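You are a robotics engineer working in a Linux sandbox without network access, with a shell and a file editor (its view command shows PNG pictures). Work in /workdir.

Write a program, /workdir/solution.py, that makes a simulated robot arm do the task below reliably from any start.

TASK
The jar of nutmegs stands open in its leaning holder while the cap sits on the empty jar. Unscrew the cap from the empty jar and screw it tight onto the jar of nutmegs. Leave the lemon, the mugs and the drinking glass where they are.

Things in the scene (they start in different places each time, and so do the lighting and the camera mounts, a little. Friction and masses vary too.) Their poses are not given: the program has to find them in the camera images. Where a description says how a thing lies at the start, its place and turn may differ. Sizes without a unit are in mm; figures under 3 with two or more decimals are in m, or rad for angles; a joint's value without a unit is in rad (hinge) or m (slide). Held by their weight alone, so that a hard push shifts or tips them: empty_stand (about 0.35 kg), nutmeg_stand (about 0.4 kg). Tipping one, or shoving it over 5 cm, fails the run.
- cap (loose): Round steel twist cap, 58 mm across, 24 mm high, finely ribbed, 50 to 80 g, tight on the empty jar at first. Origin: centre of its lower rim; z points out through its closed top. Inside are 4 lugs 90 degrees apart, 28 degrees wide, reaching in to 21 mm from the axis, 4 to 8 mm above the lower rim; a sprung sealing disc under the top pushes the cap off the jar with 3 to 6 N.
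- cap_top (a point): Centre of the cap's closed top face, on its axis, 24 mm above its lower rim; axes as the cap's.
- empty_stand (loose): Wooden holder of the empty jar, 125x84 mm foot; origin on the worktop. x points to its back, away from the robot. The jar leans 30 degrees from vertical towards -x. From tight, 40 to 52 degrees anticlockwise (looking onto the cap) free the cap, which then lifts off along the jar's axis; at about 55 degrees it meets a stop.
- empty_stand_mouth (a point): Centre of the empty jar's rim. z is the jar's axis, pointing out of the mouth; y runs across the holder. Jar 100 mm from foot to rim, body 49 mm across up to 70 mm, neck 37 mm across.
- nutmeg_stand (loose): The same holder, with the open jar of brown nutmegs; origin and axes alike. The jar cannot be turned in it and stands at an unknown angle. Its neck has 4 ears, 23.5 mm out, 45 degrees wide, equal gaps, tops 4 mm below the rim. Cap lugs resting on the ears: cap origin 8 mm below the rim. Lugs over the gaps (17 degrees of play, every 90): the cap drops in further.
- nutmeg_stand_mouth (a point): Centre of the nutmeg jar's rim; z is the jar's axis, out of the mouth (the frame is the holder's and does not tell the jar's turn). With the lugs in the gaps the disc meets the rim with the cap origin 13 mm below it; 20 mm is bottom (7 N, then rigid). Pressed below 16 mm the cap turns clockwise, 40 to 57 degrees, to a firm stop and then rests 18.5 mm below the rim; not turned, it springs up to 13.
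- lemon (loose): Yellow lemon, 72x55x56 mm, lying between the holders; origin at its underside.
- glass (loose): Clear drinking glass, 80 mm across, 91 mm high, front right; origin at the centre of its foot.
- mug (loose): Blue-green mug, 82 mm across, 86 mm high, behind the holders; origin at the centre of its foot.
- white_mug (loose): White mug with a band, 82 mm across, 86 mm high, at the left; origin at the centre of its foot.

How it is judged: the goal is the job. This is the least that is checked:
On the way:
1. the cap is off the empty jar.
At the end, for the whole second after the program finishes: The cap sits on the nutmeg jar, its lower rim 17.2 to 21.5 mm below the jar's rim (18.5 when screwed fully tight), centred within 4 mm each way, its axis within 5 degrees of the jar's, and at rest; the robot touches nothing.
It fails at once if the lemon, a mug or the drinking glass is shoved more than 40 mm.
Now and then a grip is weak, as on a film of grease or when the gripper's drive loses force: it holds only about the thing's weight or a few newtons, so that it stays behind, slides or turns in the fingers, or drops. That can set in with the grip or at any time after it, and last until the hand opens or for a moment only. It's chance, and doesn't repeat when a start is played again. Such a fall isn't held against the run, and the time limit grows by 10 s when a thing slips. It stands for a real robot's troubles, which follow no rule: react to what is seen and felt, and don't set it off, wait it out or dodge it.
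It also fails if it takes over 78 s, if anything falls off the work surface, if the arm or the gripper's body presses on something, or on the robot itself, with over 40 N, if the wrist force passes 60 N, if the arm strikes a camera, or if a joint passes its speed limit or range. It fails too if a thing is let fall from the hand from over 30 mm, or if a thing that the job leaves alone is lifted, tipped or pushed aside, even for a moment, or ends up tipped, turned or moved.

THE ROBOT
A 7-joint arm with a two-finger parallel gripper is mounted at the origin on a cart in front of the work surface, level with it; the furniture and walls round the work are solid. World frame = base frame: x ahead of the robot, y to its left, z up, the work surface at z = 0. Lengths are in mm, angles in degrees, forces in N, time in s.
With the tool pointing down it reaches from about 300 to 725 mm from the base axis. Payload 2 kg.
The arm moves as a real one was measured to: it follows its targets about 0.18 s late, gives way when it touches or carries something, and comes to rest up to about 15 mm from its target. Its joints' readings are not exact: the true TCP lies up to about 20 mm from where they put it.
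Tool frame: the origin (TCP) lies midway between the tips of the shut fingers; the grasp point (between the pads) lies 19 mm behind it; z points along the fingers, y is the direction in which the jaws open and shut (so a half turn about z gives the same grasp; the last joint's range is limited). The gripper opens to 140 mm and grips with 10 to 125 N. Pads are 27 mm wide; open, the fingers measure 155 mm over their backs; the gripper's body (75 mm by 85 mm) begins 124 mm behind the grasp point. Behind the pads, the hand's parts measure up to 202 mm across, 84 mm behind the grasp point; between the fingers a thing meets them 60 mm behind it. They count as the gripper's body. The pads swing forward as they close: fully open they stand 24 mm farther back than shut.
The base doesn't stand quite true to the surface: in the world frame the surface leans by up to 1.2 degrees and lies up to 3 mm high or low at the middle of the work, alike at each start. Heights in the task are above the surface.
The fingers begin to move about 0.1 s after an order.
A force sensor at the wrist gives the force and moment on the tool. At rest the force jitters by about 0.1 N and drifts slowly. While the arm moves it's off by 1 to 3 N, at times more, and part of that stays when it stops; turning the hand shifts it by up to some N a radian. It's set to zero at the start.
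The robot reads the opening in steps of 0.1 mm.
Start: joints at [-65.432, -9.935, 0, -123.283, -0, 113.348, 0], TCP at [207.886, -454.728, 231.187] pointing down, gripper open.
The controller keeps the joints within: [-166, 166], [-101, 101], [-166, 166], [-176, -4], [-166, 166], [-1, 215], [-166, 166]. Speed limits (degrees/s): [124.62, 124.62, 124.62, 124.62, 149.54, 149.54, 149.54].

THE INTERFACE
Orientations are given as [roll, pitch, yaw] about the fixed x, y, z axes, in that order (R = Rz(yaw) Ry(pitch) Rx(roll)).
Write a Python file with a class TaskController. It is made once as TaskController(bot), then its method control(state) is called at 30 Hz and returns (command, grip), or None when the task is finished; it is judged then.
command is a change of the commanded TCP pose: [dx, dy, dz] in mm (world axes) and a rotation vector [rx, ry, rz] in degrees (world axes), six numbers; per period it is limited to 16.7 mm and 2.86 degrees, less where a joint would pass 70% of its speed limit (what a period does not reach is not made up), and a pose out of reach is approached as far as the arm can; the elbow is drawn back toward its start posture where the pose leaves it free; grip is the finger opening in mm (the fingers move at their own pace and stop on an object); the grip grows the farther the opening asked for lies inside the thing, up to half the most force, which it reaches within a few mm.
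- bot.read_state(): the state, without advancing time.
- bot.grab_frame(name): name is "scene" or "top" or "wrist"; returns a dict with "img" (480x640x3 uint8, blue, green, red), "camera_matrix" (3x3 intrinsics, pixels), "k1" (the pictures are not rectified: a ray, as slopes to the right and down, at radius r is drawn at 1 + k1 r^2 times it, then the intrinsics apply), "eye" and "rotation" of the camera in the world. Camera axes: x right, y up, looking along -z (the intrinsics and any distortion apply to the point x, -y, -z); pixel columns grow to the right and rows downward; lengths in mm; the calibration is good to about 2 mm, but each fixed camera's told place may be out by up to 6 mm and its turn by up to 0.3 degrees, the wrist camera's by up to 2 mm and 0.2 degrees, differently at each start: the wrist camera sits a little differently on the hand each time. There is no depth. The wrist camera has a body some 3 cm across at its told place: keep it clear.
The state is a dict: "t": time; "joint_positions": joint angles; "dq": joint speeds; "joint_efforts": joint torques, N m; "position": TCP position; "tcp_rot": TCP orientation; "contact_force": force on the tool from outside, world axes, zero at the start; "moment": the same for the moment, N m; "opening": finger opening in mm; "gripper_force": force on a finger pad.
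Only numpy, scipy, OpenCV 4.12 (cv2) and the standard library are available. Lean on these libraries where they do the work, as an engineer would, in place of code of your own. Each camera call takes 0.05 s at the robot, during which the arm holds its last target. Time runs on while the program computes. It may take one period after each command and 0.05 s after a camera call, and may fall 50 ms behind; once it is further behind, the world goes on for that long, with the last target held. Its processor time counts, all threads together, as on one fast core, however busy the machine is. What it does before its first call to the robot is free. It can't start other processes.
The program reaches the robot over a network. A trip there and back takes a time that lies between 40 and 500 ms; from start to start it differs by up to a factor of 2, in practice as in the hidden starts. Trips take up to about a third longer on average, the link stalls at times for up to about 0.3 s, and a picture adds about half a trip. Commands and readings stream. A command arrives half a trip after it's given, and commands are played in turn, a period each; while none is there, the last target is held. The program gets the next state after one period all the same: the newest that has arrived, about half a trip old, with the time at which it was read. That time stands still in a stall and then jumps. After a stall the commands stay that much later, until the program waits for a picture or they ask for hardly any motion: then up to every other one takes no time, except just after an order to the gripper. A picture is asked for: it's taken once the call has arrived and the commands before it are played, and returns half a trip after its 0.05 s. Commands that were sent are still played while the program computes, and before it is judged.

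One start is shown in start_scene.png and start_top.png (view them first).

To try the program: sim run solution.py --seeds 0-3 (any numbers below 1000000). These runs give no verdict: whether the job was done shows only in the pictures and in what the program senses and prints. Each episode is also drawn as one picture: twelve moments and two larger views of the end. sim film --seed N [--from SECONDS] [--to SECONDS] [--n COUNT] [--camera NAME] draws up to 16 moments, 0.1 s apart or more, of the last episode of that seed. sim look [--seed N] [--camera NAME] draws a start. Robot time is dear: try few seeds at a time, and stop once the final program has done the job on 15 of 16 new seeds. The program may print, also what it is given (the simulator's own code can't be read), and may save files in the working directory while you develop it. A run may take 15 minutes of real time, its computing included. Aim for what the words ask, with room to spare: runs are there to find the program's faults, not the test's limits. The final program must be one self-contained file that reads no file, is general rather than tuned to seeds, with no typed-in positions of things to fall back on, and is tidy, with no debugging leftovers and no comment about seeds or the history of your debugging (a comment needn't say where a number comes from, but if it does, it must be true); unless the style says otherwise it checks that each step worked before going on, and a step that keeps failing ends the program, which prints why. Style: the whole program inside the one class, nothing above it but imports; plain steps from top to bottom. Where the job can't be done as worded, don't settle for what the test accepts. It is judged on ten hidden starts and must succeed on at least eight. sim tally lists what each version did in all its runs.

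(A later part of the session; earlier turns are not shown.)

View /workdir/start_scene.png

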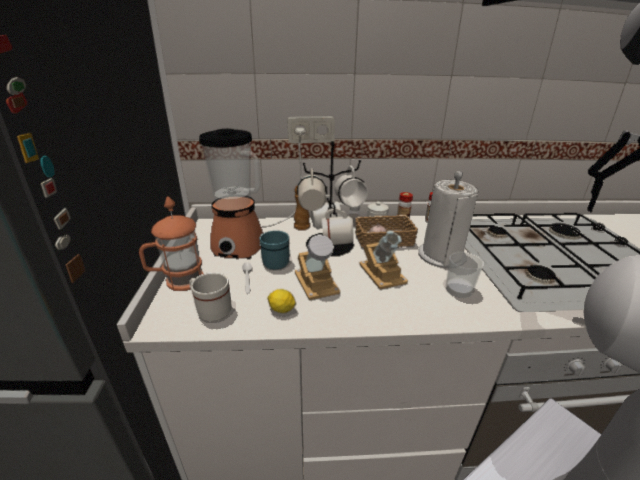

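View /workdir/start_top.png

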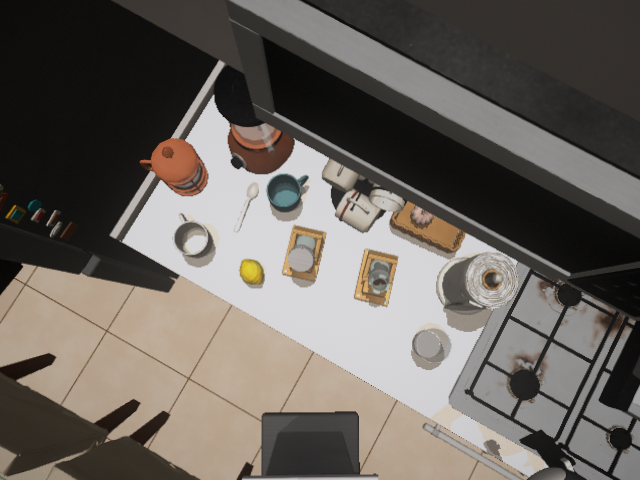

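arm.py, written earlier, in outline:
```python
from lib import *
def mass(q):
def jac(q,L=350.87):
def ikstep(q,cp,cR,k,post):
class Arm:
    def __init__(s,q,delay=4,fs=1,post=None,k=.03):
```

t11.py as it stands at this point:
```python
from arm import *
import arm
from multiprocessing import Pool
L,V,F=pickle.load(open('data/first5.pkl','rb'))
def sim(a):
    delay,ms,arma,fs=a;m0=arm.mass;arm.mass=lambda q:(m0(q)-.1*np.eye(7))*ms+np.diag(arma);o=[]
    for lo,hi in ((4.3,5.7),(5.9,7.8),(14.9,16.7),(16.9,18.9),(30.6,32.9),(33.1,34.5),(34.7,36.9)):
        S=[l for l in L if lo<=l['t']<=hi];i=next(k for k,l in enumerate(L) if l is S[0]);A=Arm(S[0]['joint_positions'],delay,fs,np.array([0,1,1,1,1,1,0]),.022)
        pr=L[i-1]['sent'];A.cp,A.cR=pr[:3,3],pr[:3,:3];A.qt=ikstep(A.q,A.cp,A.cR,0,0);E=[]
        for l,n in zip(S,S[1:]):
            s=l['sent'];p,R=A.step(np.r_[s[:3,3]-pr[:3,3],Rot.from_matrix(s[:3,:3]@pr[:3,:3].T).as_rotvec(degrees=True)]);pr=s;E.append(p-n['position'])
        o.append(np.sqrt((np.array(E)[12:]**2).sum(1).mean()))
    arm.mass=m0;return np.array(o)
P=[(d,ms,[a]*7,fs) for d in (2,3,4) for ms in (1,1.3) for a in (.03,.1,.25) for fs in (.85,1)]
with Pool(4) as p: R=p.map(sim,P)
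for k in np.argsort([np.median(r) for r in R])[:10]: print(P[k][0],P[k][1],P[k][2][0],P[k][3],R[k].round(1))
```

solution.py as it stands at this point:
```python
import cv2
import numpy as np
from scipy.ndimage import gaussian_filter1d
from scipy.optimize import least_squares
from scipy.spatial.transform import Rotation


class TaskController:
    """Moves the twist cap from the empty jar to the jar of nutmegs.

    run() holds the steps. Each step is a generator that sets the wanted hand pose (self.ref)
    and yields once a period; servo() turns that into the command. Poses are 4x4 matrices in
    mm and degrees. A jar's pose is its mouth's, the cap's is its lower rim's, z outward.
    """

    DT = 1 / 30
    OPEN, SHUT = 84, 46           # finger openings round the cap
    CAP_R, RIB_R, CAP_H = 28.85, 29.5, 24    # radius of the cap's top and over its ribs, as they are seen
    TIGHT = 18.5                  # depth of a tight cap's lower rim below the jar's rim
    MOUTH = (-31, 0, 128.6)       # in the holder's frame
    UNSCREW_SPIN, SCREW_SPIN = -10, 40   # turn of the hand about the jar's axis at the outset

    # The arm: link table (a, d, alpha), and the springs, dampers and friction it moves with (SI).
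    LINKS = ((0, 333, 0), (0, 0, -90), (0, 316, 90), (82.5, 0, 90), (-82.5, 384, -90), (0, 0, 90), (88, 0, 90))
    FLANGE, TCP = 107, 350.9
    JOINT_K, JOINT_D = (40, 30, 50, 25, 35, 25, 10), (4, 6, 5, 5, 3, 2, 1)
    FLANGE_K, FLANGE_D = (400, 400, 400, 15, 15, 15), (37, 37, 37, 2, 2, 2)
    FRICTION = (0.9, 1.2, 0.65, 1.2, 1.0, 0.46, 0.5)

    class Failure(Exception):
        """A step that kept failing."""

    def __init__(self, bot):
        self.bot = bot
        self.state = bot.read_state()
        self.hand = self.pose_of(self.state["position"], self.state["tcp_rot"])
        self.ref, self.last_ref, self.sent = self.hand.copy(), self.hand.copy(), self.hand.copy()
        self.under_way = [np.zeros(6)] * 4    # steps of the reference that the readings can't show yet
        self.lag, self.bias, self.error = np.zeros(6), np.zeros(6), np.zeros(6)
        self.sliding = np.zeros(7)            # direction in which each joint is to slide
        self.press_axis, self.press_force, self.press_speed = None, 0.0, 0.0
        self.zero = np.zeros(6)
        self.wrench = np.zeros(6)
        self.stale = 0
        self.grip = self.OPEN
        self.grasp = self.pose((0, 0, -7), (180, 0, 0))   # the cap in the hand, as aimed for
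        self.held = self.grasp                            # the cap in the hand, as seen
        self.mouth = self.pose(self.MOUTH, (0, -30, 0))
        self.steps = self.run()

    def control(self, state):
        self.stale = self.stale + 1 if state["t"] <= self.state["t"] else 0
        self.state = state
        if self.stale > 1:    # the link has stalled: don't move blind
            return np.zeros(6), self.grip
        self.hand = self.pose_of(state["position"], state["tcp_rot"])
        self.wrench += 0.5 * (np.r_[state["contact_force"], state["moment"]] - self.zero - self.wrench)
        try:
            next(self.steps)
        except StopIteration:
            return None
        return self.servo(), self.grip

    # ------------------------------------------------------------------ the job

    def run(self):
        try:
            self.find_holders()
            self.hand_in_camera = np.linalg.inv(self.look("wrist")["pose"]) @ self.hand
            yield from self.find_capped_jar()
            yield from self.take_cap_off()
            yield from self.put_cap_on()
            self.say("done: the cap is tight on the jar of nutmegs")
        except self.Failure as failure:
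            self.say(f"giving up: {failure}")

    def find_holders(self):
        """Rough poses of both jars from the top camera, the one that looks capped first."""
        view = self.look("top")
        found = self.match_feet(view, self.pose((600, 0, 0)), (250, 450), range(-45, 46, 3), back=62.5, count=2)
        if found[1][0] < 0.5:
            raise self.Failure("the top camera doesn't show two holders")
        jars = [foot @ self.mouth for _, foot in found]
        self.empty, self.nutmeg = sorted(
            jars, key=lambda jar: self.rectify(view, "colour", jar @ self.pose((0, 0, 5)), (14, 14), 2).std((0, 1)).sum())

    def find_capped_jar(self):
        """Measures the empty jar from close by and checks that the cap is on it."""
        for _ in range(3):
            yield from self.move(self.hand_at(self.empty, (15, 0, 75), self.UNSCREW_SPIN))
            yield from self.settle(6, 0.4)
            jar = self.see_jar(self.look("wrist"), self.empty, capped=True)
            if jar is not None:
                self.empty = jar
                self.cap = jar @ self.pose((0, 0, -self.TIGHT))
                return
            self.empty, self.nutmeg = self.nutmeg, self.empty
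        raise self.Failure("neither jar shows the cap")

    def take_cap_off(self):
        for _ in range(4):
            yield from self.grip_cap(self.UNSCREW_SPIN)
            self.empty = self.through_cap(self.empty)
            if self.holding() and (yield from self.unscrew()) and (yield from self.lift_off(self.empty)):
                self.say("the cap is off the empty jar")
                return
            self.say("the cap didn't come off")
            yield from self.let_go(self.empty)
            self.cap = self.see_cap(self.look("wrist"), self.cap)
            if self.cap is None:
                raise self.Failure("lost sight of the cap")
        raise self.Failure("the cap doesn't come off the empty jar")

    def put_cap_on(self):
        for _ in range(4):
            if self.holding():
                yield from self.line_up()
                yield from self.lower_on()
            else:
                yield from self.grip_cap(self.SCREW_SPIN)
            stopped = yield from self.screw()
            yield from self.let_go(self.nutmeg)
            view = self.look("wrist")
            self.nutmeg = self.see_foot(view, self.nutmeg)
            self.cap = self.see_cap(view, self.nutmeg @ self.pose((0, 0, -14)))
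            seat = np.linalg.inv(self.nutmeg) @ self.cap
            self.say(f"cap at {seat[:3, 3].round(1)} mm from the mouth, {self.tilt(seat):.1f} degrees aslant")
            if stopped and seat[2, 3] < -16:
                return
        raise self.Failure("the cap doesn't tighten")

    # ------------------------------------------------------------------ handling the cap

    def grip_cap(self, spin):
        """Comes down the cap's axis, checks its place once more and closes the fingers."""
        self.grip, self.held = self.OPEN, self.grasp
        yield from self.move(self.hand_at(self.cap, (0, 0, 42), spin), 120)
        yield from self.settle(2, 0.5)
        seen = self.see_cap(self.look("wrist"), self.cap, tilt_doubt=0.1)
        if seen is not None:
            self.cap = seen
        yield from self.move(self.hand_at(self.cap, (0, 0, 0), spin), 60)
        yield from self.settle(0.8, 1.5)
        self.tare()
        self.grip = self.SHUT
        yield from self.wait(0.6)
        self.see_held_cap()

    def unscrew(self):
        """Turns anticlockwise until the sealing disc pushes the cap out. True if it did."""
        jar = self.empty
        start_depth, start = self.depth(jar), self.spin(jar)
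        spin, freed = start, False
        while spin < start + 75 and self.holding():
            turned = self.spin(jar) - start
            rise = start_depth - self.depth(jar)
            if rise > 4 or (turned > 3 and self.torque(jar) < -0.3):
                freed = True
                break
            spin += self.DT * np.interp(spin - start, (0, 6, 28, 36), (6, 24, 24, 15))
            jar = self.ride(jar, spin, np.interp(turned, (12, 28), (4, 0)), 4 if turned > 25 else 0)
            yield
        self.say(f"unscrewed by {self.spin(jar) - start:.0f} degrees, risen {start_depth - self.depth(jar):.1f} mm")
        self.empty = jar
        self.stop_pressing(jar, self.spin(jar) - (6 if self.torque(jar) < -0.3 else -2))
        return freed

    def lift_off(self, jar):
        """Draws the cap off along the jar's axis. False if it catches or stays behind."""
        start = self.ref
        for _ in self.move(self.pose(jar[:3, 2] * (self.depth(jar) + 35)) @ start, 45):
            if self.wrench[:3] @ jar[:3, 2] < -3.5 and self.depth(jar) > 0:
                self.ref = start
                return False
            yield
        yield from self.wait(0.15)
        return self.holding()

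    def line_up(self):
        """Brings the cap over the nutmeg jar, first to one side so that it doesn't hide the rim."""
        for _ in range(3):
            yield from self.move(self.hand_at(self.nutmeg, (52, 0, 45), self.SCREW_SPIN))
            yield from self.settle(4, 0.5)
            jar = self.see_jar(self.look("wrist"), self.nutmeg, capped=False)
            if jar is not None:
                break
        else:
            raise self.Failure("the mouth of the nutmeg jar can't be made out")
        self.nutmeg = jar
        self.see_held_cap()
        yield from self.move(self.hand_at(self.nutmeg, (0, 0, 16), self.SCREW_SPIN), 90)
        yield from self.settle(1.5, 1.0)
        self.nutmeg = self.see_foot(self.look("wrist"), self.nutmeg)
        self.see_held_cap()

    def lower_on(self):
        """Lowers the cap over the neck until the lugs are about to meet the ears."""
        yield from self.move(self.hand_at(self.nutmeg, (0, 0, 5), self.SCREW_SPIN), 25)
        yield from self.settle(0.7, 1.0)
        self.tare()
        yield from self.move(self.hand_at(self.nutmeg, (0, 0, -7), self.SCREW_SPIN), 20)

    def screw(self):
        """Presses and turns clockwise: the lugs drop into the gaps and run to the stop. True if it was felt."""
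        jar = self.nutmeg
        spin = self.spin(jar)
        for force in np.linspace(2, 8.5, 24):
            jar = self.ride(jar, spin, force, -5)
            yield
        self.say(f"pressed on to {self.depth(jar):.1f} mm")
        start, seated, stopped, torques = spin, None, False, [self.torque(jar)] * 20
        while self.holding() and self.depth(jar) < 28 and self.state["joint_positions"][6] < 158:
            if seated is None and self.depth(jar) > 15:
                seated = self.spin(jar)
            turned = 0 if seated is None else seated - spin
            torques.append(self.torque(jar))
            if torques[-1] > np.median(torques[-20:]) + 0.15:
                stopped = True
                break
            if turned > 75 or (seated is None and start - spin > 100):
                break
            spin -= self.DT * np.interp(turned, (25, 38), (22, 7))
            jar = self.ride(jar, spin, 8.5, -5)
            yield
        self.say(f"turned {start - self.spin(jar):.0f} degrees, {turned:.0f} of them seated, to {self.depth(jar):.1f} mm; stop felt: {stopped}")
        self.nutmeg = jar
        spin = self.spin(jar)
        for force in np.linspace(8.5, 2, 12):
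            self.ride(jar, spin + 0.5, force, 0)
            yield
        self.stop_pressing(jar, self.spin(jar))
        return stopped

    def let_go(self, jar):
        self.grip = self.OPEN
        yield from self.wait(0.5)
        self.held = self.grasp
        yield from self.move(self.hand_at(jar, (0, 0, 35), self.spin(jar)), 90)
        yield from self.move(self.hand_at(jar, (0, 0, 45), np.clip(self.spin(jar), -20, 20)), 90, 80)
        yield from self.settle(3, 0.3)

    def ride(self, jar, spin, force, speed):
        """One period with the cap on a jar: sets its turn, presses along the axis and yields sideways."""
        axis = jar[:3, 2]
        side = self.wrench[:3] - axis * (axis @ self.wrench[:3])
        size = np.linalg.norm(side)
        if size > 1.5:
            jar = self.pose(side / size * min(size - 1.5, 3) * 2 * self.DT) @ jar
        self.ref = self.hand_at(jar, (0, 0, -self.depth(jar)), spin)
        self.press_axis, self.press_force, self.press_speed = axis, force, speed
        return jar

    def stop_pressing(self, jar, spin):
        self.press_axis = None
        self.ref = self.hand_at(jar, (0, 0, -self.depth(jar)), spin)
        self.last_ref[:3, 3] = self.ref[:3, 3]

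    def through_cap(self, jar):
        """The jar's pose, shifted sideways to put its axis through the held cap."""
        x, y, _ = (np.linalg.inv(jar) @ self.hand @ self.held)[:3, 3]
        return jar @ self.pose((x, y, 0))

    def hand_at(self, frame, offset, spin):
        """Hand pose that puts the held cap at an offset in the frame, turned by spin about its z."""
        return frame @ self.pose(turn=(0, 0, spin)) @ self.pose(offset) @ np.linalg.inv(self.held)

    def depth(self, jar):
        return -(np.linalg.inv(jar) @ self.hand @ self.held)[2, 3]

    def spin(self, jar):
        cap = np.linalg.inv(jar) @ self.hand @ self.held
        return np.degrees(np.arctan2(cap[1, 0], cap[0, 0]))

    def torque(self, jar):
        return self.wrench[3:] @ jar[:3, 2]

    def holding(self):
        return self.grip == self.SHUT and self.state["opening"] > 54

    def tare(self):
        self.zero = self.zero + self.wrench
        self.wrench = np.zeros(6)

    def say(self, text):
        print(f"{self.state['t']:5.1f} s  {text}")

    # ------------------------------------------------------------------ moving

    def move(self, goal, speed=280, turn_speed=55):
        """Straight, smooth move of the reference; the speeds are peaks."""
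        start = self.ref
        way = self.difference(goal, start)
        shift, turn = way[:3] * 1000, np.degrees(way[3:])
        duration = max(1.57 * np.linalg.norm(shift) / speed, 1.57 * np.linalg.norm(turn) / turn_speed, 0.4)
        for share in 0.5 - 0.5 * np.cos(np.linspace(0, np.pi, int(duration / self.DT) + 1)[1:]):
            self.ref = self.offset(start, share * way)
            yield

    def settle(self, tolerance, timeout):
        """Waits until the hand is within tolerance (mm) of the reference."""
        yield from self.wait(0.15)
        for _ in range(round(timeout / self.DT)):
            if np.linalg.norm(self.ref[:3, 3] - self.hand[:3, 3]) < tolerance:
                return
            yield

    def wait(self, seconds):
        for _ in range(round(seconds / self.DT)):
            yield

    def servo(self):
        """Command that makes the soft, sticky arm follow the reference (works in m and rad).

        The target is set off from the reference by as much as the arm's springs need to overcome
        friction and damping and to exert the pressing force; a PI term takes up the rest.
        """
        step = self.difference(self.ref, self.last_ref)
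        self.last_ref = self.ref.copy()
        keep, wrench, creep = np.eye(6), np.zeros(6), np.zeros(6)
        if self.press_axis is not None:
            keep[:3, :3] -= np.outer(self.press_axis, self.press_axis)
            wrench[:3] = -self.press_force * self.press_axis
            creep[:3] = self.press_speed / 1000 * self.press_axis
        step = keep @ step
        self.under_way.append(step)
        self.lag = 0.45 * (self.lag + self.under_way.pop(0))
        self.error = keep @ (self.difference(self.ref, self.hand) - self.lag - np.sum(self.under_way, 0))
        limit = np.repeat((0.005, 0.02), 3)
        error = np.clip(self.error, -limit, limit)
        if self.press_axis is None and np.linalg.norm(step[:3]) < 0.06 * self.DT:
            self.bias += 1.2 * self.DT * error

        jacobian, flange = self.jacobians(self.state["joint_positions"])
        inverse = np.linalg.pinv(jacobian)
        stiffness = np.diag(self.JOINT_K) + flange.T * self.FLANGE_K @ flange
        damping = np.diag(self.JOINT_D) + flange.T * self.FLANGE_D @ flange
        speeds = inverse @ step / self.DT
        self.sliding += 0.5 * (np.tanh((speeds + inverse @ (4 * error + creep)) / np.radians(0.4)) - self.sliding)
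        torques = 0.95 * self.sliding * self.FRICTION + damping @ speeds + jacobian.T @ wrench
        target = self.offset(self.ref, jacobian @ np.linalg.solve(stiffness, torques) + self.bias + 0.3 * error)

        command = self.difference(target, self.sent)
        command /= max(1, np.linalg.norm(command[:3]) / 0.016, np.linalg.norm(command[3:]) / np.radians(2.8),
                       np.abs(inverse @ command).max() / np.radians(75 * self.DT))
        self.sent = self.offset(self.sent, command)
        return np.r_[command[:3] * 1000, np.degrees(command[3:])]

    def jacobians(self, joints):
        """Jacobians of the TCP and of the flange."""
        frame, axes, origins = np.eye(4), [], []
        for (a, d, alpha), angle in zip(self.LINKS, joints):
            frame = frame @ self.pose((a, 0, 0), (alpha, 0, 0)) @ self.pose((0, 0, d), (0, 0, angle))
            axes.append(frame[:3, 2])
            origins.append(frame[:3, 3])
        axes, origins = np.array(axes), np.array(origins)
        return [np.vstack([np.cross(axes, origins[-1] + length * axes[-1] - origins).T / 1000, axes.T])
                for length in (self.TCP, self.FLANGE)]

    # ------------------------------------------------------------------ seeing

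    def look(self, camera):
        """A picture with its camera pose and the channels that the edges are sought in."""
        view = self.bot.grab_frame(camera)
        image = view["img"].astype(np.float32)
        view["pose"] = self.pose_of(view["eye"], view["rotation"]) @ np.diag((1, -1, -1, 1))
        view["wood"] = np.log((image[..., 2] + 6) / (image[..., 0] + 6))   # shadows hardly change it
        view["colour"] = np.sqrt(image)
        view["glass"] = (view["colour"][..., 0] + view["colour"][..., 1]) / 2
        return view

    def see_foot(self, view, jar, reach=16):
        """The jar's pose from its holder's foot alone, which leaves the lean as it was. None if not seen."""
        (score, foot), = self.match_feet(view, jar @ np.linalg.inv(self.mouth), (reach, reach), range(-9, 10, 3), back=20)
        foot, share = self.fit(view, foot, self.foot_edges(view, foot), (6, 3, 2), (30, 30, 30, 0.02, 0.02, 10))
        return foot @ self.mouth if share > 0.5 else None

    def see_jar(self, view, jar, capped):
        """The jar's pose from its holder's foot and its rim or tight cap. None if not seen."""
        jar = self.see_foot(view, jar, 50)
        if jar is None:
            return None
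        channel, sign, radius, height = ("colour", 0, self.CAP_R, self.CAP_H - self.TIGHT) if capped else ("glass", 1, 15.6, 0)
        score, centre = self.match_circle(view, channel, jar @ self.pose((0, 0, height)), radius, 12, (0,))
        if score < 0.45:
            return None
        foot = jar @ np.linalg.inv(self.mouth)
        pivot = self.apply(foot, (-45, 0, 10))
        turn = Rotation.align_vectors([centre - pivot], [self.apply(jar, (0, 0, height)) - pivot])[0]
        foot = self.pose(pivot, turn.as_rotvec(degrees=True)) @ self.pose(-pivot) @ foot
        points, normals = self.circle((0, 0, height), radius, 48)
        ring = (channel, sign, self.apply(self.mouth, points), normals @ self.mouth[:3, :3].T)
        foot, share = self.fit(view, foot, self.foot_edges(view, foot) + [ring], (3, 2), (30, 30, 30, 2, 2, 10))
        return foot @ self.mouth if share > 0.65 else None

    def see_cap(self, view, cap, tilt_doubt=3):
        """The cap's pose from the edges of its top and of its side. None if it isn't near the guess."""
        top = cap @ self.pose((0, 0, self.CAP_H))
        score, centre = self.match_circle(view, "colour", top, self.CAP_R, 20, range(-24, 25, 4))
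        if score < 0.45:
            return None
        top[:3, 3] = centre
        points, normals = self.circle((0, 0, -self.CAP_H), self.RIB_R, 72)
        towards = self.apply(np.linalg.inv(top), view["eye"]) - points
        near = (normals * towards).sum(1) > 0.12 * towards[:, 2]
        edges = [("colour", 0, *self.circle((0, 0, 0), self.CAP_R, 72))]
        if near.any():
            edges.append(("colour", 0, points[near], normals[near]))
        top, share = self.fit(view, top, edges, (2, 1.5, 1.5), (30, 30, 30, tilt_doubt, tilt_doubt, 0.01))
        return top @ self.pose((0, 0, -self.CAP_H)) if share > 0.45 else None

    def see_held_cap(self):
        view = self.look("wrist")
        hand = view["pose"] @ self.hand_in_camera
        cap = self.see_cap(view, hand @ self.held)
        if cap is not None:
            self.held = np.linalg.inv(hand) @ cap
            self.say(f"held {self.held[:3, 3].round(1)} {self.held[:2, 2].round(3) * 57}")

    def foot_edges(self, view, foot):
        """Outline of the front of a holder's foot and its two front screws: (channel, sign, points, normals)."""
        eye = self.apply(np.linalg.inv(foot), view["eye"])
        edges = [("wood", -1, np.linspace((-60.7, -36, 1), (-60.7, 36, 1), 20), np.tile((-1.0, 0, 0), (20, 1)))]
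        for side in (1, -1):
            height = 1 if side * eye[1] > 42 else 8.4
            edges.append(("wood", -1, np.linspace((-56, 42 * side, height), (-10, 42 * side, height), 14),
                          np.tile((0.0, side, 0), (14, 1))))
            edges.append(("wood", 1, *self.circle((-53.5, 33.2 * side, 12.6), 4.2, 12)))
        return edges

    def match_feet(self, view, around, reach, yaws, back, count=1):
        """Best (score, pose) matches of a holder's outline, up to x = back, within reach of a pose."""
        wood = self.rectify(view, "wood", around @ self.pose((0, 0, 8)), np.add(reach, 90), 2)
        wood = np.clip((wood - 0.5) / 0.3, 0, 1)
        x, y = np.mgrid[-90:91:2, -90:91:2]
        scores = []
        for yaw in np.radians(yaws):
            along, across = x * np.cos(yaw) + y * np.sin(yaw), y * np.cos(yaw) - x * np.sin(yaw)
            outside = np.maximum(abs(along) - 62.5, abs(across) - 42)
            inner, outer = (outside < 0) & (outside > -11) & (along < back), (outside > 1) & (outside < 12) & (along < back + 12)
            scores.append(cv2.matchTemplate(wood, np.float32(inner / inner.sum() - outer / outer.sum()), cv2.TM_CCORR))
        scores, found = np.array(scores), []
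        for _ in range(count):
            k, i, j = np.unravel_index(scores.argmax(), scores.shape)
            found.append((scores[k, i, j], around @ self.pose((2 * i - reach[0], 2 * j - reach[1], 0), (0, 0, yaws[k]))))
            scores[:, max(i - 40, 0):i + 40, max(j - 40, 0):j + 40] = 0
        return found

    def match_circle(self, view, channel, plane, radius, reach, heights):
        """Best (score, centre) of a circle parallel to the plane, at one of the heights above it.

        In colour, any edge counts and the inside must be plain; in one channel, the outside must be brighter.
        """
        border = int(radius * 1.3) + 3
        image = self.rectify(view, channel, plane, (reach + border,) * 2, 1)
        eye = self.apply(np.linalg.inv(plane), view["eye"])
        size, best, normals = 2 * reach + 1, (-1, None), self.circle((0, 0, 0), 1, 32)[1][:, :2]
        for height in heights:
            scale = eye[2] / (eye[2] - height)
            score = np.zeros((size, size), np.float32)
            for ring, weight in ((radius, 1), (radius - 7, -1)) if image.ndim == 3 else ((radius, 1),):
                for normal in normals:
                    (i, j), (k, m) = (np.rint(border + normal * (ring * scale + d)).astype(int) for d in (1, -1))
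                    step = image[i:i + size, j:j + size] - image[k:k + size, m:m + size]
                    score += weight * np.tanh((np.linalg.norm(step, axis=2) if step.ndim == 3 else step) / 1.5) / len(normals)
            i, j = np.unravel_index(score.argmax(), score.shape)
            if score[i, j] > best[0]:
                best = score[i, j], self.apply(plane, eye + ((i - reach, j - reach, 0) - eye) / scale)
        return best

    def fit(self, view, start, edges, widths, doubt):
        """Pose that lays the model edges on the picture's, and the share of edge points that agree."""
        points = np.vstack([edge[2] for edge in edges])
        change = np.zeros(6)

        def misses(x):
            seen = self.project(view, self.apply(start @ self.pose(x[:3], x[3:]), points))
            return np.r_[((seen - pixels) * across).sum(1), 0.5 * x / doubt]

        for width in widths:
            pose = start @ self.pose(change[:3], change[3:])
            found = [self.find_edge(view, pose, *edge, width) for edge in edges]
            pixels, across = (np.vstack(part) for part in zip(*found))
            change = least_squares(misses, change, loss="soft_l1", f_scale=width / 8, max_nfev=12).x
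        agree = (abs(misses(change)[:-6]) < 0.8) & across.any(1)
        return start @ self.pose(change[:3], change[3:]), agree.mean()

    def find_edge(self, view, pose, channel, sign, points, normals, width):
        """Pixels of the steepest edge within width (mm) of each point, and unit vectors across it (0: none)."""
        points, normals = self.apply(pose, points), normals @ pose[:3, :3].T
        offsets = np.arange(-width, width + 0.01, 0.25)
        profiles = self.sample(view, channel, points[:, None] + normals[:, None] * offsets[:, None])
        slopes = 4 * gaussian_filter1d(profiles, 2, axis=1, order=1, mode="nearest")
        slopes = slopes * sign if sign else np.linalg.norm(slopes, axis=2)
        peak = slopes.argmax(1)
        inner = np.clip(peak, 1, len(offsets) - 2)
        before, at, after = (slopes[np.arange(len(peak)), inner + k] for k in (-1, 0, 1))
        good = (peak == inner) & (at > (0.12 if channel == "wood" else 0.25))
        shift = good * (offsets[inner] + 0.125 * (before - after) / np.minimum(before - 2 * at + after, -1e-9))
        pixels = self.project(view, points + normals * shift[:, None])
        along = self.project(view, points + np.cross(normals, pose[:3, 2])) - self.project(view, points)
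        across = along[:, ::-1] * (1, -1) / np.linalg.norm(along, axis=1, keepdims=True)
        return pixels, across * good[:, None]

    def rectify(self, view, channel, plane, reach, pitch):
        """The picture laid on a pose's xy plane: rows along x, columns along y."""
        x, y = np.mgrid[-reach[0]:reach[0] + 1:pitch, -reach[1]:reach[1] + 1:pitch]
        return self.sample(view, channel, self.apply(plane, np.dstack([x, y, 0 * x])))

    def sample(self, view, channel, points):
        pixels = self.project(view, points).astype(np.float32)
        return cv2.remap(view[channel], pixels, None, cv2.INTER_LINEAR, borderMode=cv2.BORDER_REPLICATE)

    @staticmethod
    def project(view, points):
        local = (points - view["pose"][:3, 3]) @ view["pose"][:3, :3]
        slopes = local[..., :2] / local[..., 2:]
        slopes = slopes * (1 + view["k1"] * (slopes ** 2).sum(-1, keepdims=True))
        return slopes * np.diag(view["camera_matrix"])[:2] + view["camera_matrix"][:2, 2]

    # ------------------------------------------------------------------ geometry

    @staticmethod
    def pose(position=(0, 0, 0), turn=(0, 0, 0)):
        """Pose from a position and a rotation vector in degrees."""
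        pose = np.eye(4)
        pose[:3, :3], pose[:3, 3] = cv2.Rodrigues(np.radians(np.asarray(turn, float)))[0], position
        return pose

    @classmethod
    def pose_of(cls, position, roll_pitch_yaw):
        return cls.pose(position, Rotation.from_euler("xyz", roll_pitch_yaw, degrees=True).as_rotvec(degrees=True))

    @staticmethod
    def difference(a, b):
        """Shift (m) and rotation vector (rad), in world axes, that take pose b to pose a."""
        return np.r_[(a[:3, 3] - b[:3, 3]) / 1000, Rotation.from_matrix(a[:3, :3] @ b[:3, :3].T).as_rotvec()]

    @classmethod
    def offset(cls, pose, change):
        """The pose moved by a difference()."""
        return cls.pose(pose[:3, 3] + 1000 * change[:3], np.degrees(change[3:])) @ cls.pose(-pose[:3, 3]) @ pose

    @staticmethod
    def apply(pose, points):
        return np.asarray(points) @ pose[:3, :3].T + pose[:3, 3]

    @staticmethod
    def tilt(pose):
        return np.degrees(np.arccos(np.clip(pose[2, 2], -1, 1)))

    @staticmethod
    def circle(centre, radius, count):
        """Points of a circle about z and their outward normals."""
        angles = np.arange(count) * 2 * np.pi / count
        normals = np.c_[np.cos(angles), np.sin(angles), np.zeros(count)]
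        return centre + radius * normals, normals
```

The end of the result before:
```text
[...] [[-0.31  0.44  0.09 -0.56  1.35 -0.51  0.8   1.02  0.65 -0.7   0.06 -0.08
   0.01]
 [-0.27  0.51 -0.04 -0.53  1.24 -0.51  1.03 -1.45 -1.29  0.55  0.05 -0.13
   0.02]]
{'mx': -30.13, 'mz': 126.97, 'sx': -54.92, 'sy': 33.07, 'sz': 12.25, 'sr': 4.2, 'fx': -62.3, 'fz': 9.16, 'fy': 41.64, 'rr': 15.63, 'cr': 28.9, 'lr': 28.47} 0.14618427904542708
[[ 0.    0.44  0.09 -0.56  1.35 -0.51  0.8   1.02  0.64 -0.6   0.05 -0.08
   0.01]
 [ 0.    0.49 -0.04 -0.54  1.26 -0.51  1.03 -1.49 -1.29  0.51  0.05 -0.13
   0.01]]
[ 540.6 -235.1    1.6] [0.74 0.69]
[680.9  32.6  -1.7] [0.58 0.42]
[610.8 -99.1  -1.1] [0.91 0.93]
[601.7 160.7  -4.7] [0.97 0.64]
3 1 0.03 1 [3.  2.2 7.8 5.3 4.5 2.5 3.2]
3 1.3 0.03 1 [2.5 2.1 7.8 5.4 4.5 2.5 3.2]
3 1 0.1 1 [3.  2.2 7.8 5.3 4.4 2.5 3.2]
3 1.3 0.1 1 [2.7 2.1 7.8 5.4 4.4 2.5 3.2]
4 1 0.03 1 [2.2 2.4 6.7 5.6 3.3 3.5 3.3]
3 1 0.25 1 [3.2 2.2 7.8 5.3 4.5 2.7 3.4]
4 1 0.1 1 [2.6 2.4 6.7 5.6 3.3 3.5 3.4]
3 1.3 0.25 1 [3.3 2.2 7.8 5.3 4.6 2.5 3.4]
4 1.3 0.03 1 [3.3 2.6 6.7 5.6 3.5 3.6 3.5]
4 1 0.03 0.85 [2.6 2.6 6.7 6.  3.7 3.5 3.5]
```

```bash
cd /workdir; sed -i 's|np.array(E)\[12:\]\*\*2|(np.array(E)[15:]-np.mean(E[15:],0))**2|; s|^P=.*|P=[(d,ms,[a]*7,fs) for d in (2,3,4,5) for ms in (1,1.3,1.7) for a in (.05,.2) for fs in (.85,1,1.15)]|' t11.py; cat >> t11.py <<'E'
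t=[l['t'] for l in L];plot(t,[('bias',[l['bias'][:3]*1e3 for l in L]),('bias',[l['bias'][3:]*57 for l in L]),('sent-hand',np.clip([l['sent'][:3,3]-l['position'] for l in L],-20,20)),('dq',[l['dq'] for l in L]),('dt',np.clip(np.diff(t,prepend=0),0,.3))],'p.png',h=220)
E
OMP_NUM_THREADS=1 python3 t11.py
```

View /workdir/p.png

```text
4 1 0.05 1 [0.8 0.4 4.6 0.2 0.9 1.7 0.6]
4 1 0.05 1.15 [1.1 0.9 4.4 0.4 1.1 1.6 1.2]
4 1 0.2 1 [1.5 0.6 4.5 0.4 1.2 1.4 1.1]
3 1 0.2 1.15 [1.7 0.7 5.4 0.6 1.8 1.3 1.2]
3 1 0.2 1 [2.1 0.8 5.8 0.5 1.7 1.3 1.3]
4 1.3 0.05 1 [2.6 1.1 4.5 0.4 1.3 2.  1. ]
3 1 0.05 1.15 [2.  0.9 5.6 0.5 1.7 1.4 1. ]
3 1 0.05 1 [2.4 0.9 5.9 0.5 1.7 1.5 1.1]
3 1.3 0.2 1.15 [2.1 0.8 5.3 0.5 1.8 1.5 1.4]
3 1.3 0.2 1 [2.2 1.  5.7 0.5 1.7 1.5 1.4]
```

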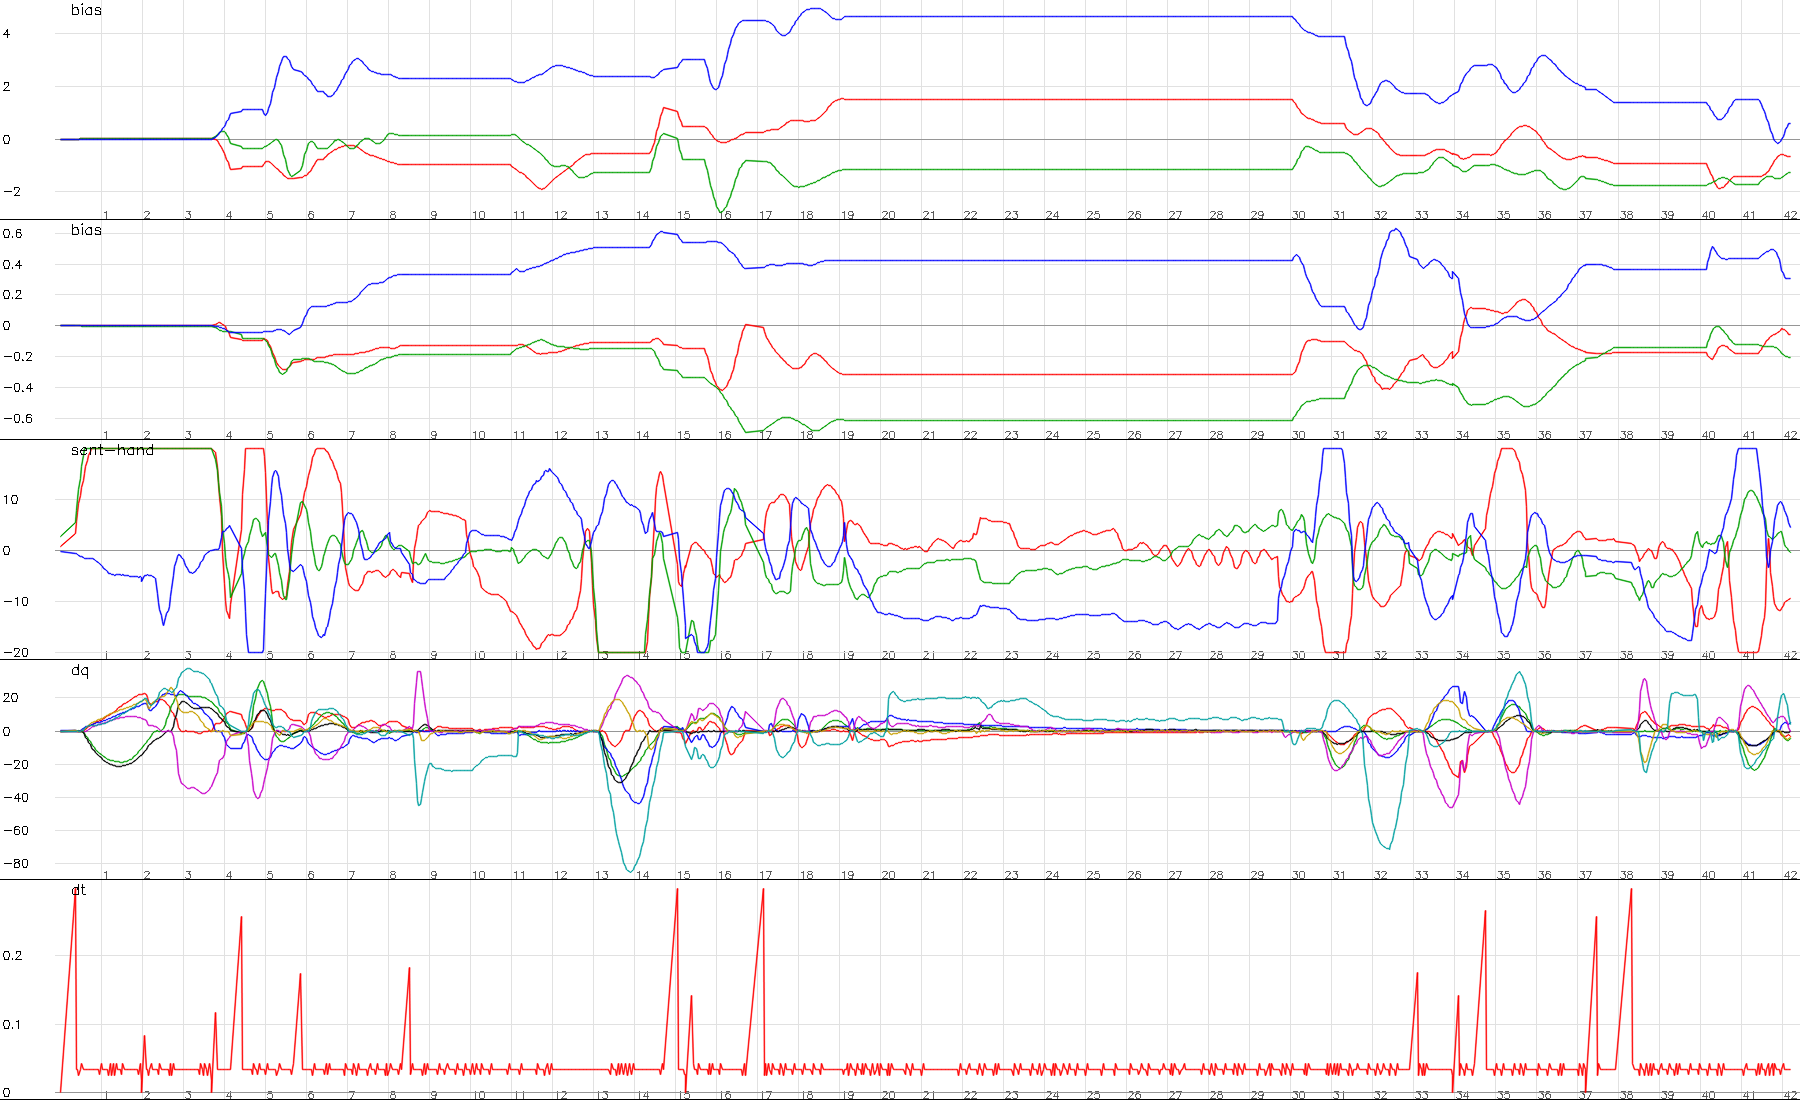

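```bash
cd /workdir; cat > t12.py <<'E'
from arm import *
import sys
from multiprocessing import Pool
src=open('solution.py').read()
def trial(a):
    (ki,kp,ff,kf,eps,n,mf,prof),(x,y,yaw,delay,fs)=a
    s=src.replace('1.2 * self.DT * error',f'{ki} * self.DT * error').replace('0.3 * error',f'{kp} * error').replace('0.95 * self.sliding',f'{ff} * self.sliding').replace('4 * error',f'{kf} * error').replace('np.radians(0.4)',f'np.radians({eps})').replace('[np.zeros(6)] * 4',f'[np.zeros(6)] * {n}')
    s=s.replace('+ damping @ speeds',f'+ damping @ speeds + {mf}*MASS*(inverse@(step-self.under_way[-2]))*900')
    if prof: s=s.replace('0.5 - 0.5 * np.cos(np.linspace(0, np.pi, int(duration / self.DT) + 1)[1:])','np.polyval([6,-15,10,0,0,0],np.linspace(0,1,int(duration*1.2/self.DT)+1)[1:])')
    ns={'MASS':np.array([.8,1.,.9,.9,.15,.2,.05])};exec(s,ns);C=ns['TaskController']
    jar=C.pose((x,y,127),(0,0,yaw))@C.pose(turn=(0,-30,0));G=C.pose((0,0,-7),(180,0,0));T=jar@C.pose(turn=(0,0,40))@C.pose((52,60,70))@np.linalg.inv(G)
    q=np.array([0,-20,0,-150,0,160,0.]);p,R=fk(q,350.87);T0=np.eye(4);T0[:3,:3]=R;T0[:3,3]=p;d=C.difference(T,T0)
    for u in np.linspace(0,1,100): W=C.offset(T0,min(1,2*u)*d);q=ikstep(q,W[:3,3],W[:3,:3],.05,np.array([0,1,1,1,1,1,0]))
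    A=Arm(q,delay,fs,np.array([0,1,1,1,1,1,0]),.022);k=[0]
    def st():
        p,R=fk(A.q,350.87);k[0]+=1;return dict(t=k[0]/30,position=p,tcp_rot=Rot.from_matrix(R).as_euler('xyz',degrees=True),joint_positions=A.q,contact_force=np.zeros(3),moment=np.zeros(3))
    class B: read_state=staticmethod(st)
    c=C(B);c.sent[:3,3]+=[1,-1,2];ph=[0]
    def run():
        yield from c.move(c.hand_at(jar,(52,0,45),40),200);yield from c.wait(.6)
        yield from c.move(c.hand_at(jar,(0,0,16),40),70);yield from c.wait(.5);ph[0]=1;yield from c.wait(.4);ph[0]=0
        j=jar@c.pose((1,2,0));yield from c.move(c.hand_at(j,(0,0,5),40),20);yield from c.wait(.5);ph[0]=2;yield from c.move(c.hand_at(j,(0,0,-7),40),15);yield from c.wait(.3)
    c.steps=run();E=[]
    while (r:=c.control(st())) is not None: A.step(r[0]);E.append(np.r_[c.error[:3]@jar[:3,:3]*1e3,ph[0]])
    E=np.array(E);l=np.hypot(E[:,0],E[:,1]);return l[E[:,3]==1].max(),l[E[:,3]==2].max(),np.sqrt((l[E[:,3]==2]**2).mean()),abs(E[45:,2]).max()
Cs=[(506,-231,-6,4,1),(640,40,-24,5,1.1),(565,170,-3,6,.9),(575,-95,12,4,.9),(600,-150,10,3,1.1),(560,100,-15,5,1)]
if __name__=='__main__':
    with Pool(4) as pool:
      for p in eval(sys.argv[1]):
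        E=np.array(pool.map(trial,[(p,c) for c in Cs]));print(p,'hover',E[:,0].round(1),'ins',E[:,1].round(1),E[:,2].mean().round(2),'z',E[:,3].mean().round(1))
E
OMP_NUM_THREADS=1 python3 t12.py "[(1.2,.3,.95,4,.4,4,0,0),(1.2,.3,.95,4,.4,5,0,0),(1.2,.3,.95,4,.4,5,1,0),(1.2,.3,.95,4,.4,5,1,1),(1.2,.3,.95,4,.4,5,0,1)]+[(ki,kp,ff,kf,eps,5,1,1) for ki,kp in ((.7,0),(1.2,0),(1.2,.2)) for ff in (.8,.92) for kf,eps in ((1.5,.4),(3,.4),(2,.15))]"
```

```text
(1.2, 0.3, 0.95, 4, 0.4, 4, 0, 0) hover [0.8 0.7 1.3 3.1 3.8 0.6] ins [2.3 1.  0.8 4.8 5.9 1.1] 1.62 z 2.9
(1.2, 0.3, 0.95, 4, 0.4, 5, 0, 0) hover [0.9 0.3 1.4 3.7 4.1 1.2] ins [2.  0.9 0.7 3.8 5.9 1.6] 1.47 z 2.4
(1.2, 0.3, 0.95, 4, 0.4, 5, 1, 0) hover [0.9 1.1 1.1 1.8 6.4 1. ] ins [2.8 1.5 1.1 2.3 5.3 1.4] 1.42 z 1.9
(1.2, 0.3, 0.95, 4, 0.4, 5, 1, 1) hover [1.6 1.  1.6 3.5 3.6 0.8] ins [2.8 1.5 1.5 5.4 5.7 1.3] 1.83 z 1.5
(1.2, 0.3, 0.95, 4, 0.4, 5, 0, 1) hover [1.3 0.5 1.7 4.4 5.7 1.4] ins [2.6 1.4 0.9 5.3 5.2 1.6] 1.74 z 2.1
(0.7, 0, 0.8, 1.5, 0.4, 5, 1, 1) hover [3.  2.4 0.5 1.5 2.6 1.2] ins [2.4 3.  1.9 1.2 1.8 1.4] 1.25 z 1.6
(0.7, 0, 0.8, 3, 0.4, 5, 1, 1) hover [2.8 1.9 0.7 2.  3.4 1.4] ins [2.7 2.5 1.3 1.8 1.9 1.3] 1.17 z 1.6
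(0.7, 0, 0.8, 2, 0.15, 5, 1, 1) hover [2.7 1.7 0.7 2.6 4.4 1.4] ins [2.3 2.3 1.3 2.6 3.5 1.3] 1.28 z 1.7
(0.7, 0, 0.92, 1.5, 0.4, 5, 1, 1) hover [2.9 2.1 1.2 1.3 2.4 0.6] ins [2.2 2.  1.2 1.3 2.  1.4] 1.08 z 1.7
(0.7, 0, 0.92, 3, 0.4, 5, 1, 1) hover [2.  1.3 1.  2.5 3.2 0.6] ins [3.2 1.6 1.  2.  2.3 1.4] 1.16 z 1.8
(0.7, 0, 0.92, 2, 0.15, 5, 1, 1) hover [2.  1.1 0.4 4.2 4.  0.9] ins [2.9 1.3 1.2 3.3 4.4 1.6] 1.3 z 1.8
(1.2, 0, 0.8, 1.5, 0.4, 5, 1, 1) hover [3.9 2.  0.4 1.3 2.6 1.5] ins [2.6 2.7 1.6 1.7 1.7 1.7] 1.1 z 1.9
(1.2, 0, 0.8, 3, 0.4, 5, 1, 1) hover [3.6 1.4 0.8 1.3 3.5 1.4] ins [2.5 1.8 1.3 1.3 2.  1.4] 0.96 z 1.8
(1.2, 0, 0.8, 2, 0.15, 5, 1, 1) hover [3.6 1.3 0.7 1.3 4.2 1.8] ins [2.5 1.5 1.2 1.6 3.4 1.3] 1.06 z 1.8
(1.2, 0, 0.92, 1.5, 0.4, 5, 1, 1) hover [3.6 2.  1.1 0.7 2.2 0.9] ins [1.8 1.5 1.  1.6 2.2 1.8] 0.97 z 1.9
(1.2, 0, 0.92, 3, 0.4, 5, 1, 1) hover [2.8 1.1 1.1 1.5 3.9 0.8] ins [2.4 1.2 0.8 1.7 2.7 1.5] 1.04 z 1.8
(1.2, 0, 0.92, 2, 0.15, 5, 1, 1) hover [2.9 0.9 1.5 1.6 4.4 1.8] ins [2.5 1.1 1.2 2.2 4.5 1.4] 1.17 z 1.7
(1.2, 0.2, 0.8, 1.5, 0.4, 5, 1, 1) hover [3.6 1.7 0.6 1.7 2.7 1.9] ins [2.4 1.6 1.6 1.3 1.7 1.4] 1.01 z 1.9
(1.2, 0.2, 0.8, 3, 0.4, 5, 1, 1) hover [3.3 1.  0.8 1.8 3.6 1.4] ins [2.1 1.2 1.7 1.4 2.1 1.3] 1.0 z 1.9
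(1.2, 0.2, 0.8, 2, 0.15, 5, 1, 1) hover [2.8 1.1 0.7 1.6 5.  1.7] ins [2.1 1.  1.3 2.  3.1 0.9] 0.97 z 1.8
(1.2, 0.2, 0.92, 1.5, 0.4, 5, 1, 1) hover [3.3 1.8 1.5 1.5 3.  0.5] ins [2.1 1.4 1.3 1.2 1.7 1.5] 0.93 z 1.9
(1.2, 0.2, 0.92, 3, 0.4, 5, 1, 1) hover [2.5 1.  0.7 1.4 3.7 0.3] ins [2.8 1.2 0.8 2.3 3.4 1.4] 1.16 z 1.6
(1.2, 0.2, 0.92, 2, 0.15, 5, 1, 1) hover [2.6 0.8 1.2 1.5 5.4 1.6] ins [2.5 1.2 1.3 2.5 2.5 1.2] 1.03 z 1.6
```

```bash
cd /workdir; python3 - <<'E'
s=open('t12.py').read()
s=s.replace("n,mf,prof),","n,mf,prof,nul),").replace("    if prof:","""    s=s.replace('speeds + inverse @ (','speeds + '+['0','(np.eye(7)-inverse@jacobian)@np.radians(self.state["dq"])','.66*(np.eye(7)-inverse@jacobian)@(np.array([0,1,1,1,1,1,0])*np.radians(Q0-self.state["joint_positions"]))'][nul]+' + inverse @ (')
    if prof:""").replace("ns={","ns={'Q0':q0,").replace("joint_positions=A.q,","joint_positions=A.q,dq=np.degrees(A.v),")
open('t12.py','w').write(s)
E
OMP_NUM_THREADS=1 python3 t12.py "[(ki,kp,ff,kf,eps,5,1,0,nul) for nul in (1,2) for ki,kp in ((1.2,.1),(1.2,.3),(1.8,.3)) for ff in (.9,) for kf,eps in ((1.5,.4),(3,.4),(3,.8),(2,.2))]"
```

```text
(1.2, 0.1, 0.9, 1.5, 0.4, 5, 1, 0, 1) hover [2.7 2.2 1.8 3.4 2.3 1. ] ins [2.6 1.7 1.3 0.8 1.3 1.4] 0.86 z 1.7
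(1.2, 0.1, 0.9, 3, 0.4, 5, 1, 0, 1) hover [2.6 1.4 1.6 4.2 2.3 0.6] ins [2.4 1.5 1.4 0.9 0.8 1.4] 0.81 z 1.7
(1.2, 0.1, 0.9, 3, 0.8, 5, 1, 0, 1) hover [2.7 2.2 1.7 3.9 2.5 0.6] ins [2.5 1.7 1.2 1.2 1.5 1.6] 1.05 z 1.7
(1.2, 0.1, 0.9, 2, 0.2, 5, 1, 0, 1) hover [2.6 1.4 1.1 3.5 2.2 1.3] ins [2.6 1.4 1.4 0.9 0.5 1.4] 0.7 z 1.6
(1.2, 0.3, 0.9, 1.5, 0.4, 5, 1, 0, 1) hover [2.7 2.  2.1 3.1 1.9 0.8] ins [3.  1.4 1.7 1.  1.4 1.4] 0.91 z 1.8
(1.2, 0.3, 0.9, 3, 0.4, 5, 1, 0, 1) hover [2.2 1.2 1.1 3.7 1.9 0.5] ins [2.6 1.2 1.4 1.  0.9 1.3] 0.82 z 1.6
(1.2, 0.3, 0.9, 3, 0.8, 5, 1, 0, 1) hover [2.8 1.7 1.6 3.3 2.1 0.3] ins [2.7 1.8 1.1 1.1 1.8 1.3] 1.0 z 1.8
(1.2, 0.3, 0.9, 2, 0.2, 5, 1, 0, 1) hover [2.1 1.1 0.9 3.7 1.8 1.3] ins [2.8 1.4 1.3 0.9 0.6 1.4] 0.69 z 1.6
(1.8, 0.3, 0.9, 1.5, 0.4, 5, 1, 0, 1) hover [3.2 2.  2.1 3.4 2.2 0.4] ins [2.8 1.3 1.5 1.1 1.2 2.1] 0.91 z 2.0
(1.8, 0.3, 0.9, 3, 0.4, 5, 1, 0, 1) hover [2.8 1.2 0.9 4.  2.2 0.2] ins [2.5 1.1 1.4 1.4 0.9 1.8] 0.94 z 1.7
(1.8, 0.3, 0.9, 3, 0.8, 5, 1, 0, 1) hover [3.3 2.  1.4 3.7 2.5 0.5] ins [2.6 1.7 1.4 1.2 1.5 1.8] 1.08 z 1.9
(1.8, 0.3, 0.9, 2, 0.2, 5, 1, 0, 1) hover [2.9 1.  1.1 3.9 2.1 1.1] ins [2.5 1.4 1.1 1.  0.7 1.4] 0.77 z 1.7
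(1.2, 0.1, 0.9, 1.5, 0.4, 5, 1, 0, 2) hover [1.5 2.1 1.6 1.5 2.3 0.8] ins [2.8 1.5 1.5 0.8 1.3 1.4] 0.92 z 1.8
(1.2, 0.1, 0.9, 3, 0.4, 5, 1, 0, 2) hover [1.7 1.2 1.7 1.9 2.2 0.5] ins [2.8 1.1 1.1 0.9 0.8 1.3] 0.82 z 1.8
(1.2, 0.1, 0.9, 3, 0.8, 5, 1, 0, 2) hover [2.  2.2 1.7 1.8 2.5 0.6] ins [2.4 1.7 1.  1.2 1.5 1.6] 1.07 z 1.8
(1.2, 0.1, 0.9, 2, 0.2, 5, 1, 0, 2) hover [1.4 1.  1.1 1.4 2.1 0.7] ins [2.9 0.9 1.6 0.9 0.5 1.1] 0.81 z 1.7
(1.2, 0.3, 0.9, 1.5, 0.4, 5, 1, 0, 2) hover [1.5 1.9 2.  1.1 1.9 0.3] ins [2.8 1.2 2.3 0.9 1.4 1.3] 0.98 z 1.9
(1.2, 0.3, 0.9, 3, 0.4, 5, 1, 0, 2) hover [1.7 1.2 1.  1.6 1.9 0.5] ins [2.7 1.  0.8 1.1 0.9 1.3] 0.75 z 1.7
(1.2, 0.3, 0.9, 3, 0.8, 5, 1, 0, 2) hover [2.  1.8 1.9 1.4 2.1 0.3] ins [2.1 1.7 0.9 1.  1.8 1.2] 0.97 z 1.9
(1.2, 0.3, 0.9, 2, 0.2, 5, 1, 0, 2) hover [1.4 1.  1.3 1.  1.8 0.5] ins [3.  0.9 0.8 0.9 0.6 1.3] 0.74 z 1.7
(1.8, 0.3, 0.9, 1.5, 0.4, 5, 1, 0, 2) hover [1.3 1.9 2.  0.9 2.2 0.3] ins [2.9 1.1 2.2 1.1 1.2 1.9] 0.97 z 2.0
(1.8, 0.3, 0.9, 3, 0.4, 5, 1, 0, 2) hover [1.6 1.2 1.  1.6 2.3 0.1] ins [2.9 1.1 1.2 1.3 0.9 1.9] 0.85 z 1.7
(1.8, 0.3, 0.9, 3, 0.8, 5, 1, 0, 2) hover [1.8 2.  1.9 1.4 2.5 0.5] ins [2.  1.8 1.4 1.1 1.5 1.7] 1.01 z 1.9
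(1.8, 0.3, 0.9, 2, 0.2, 5, 1, 0, 2) hover [1.4 1.1 1.2 0.9 2.2 0.4] ins [3.2 0.9 1.2 1.  0.7 1.8] 0.82 z 1.7
```

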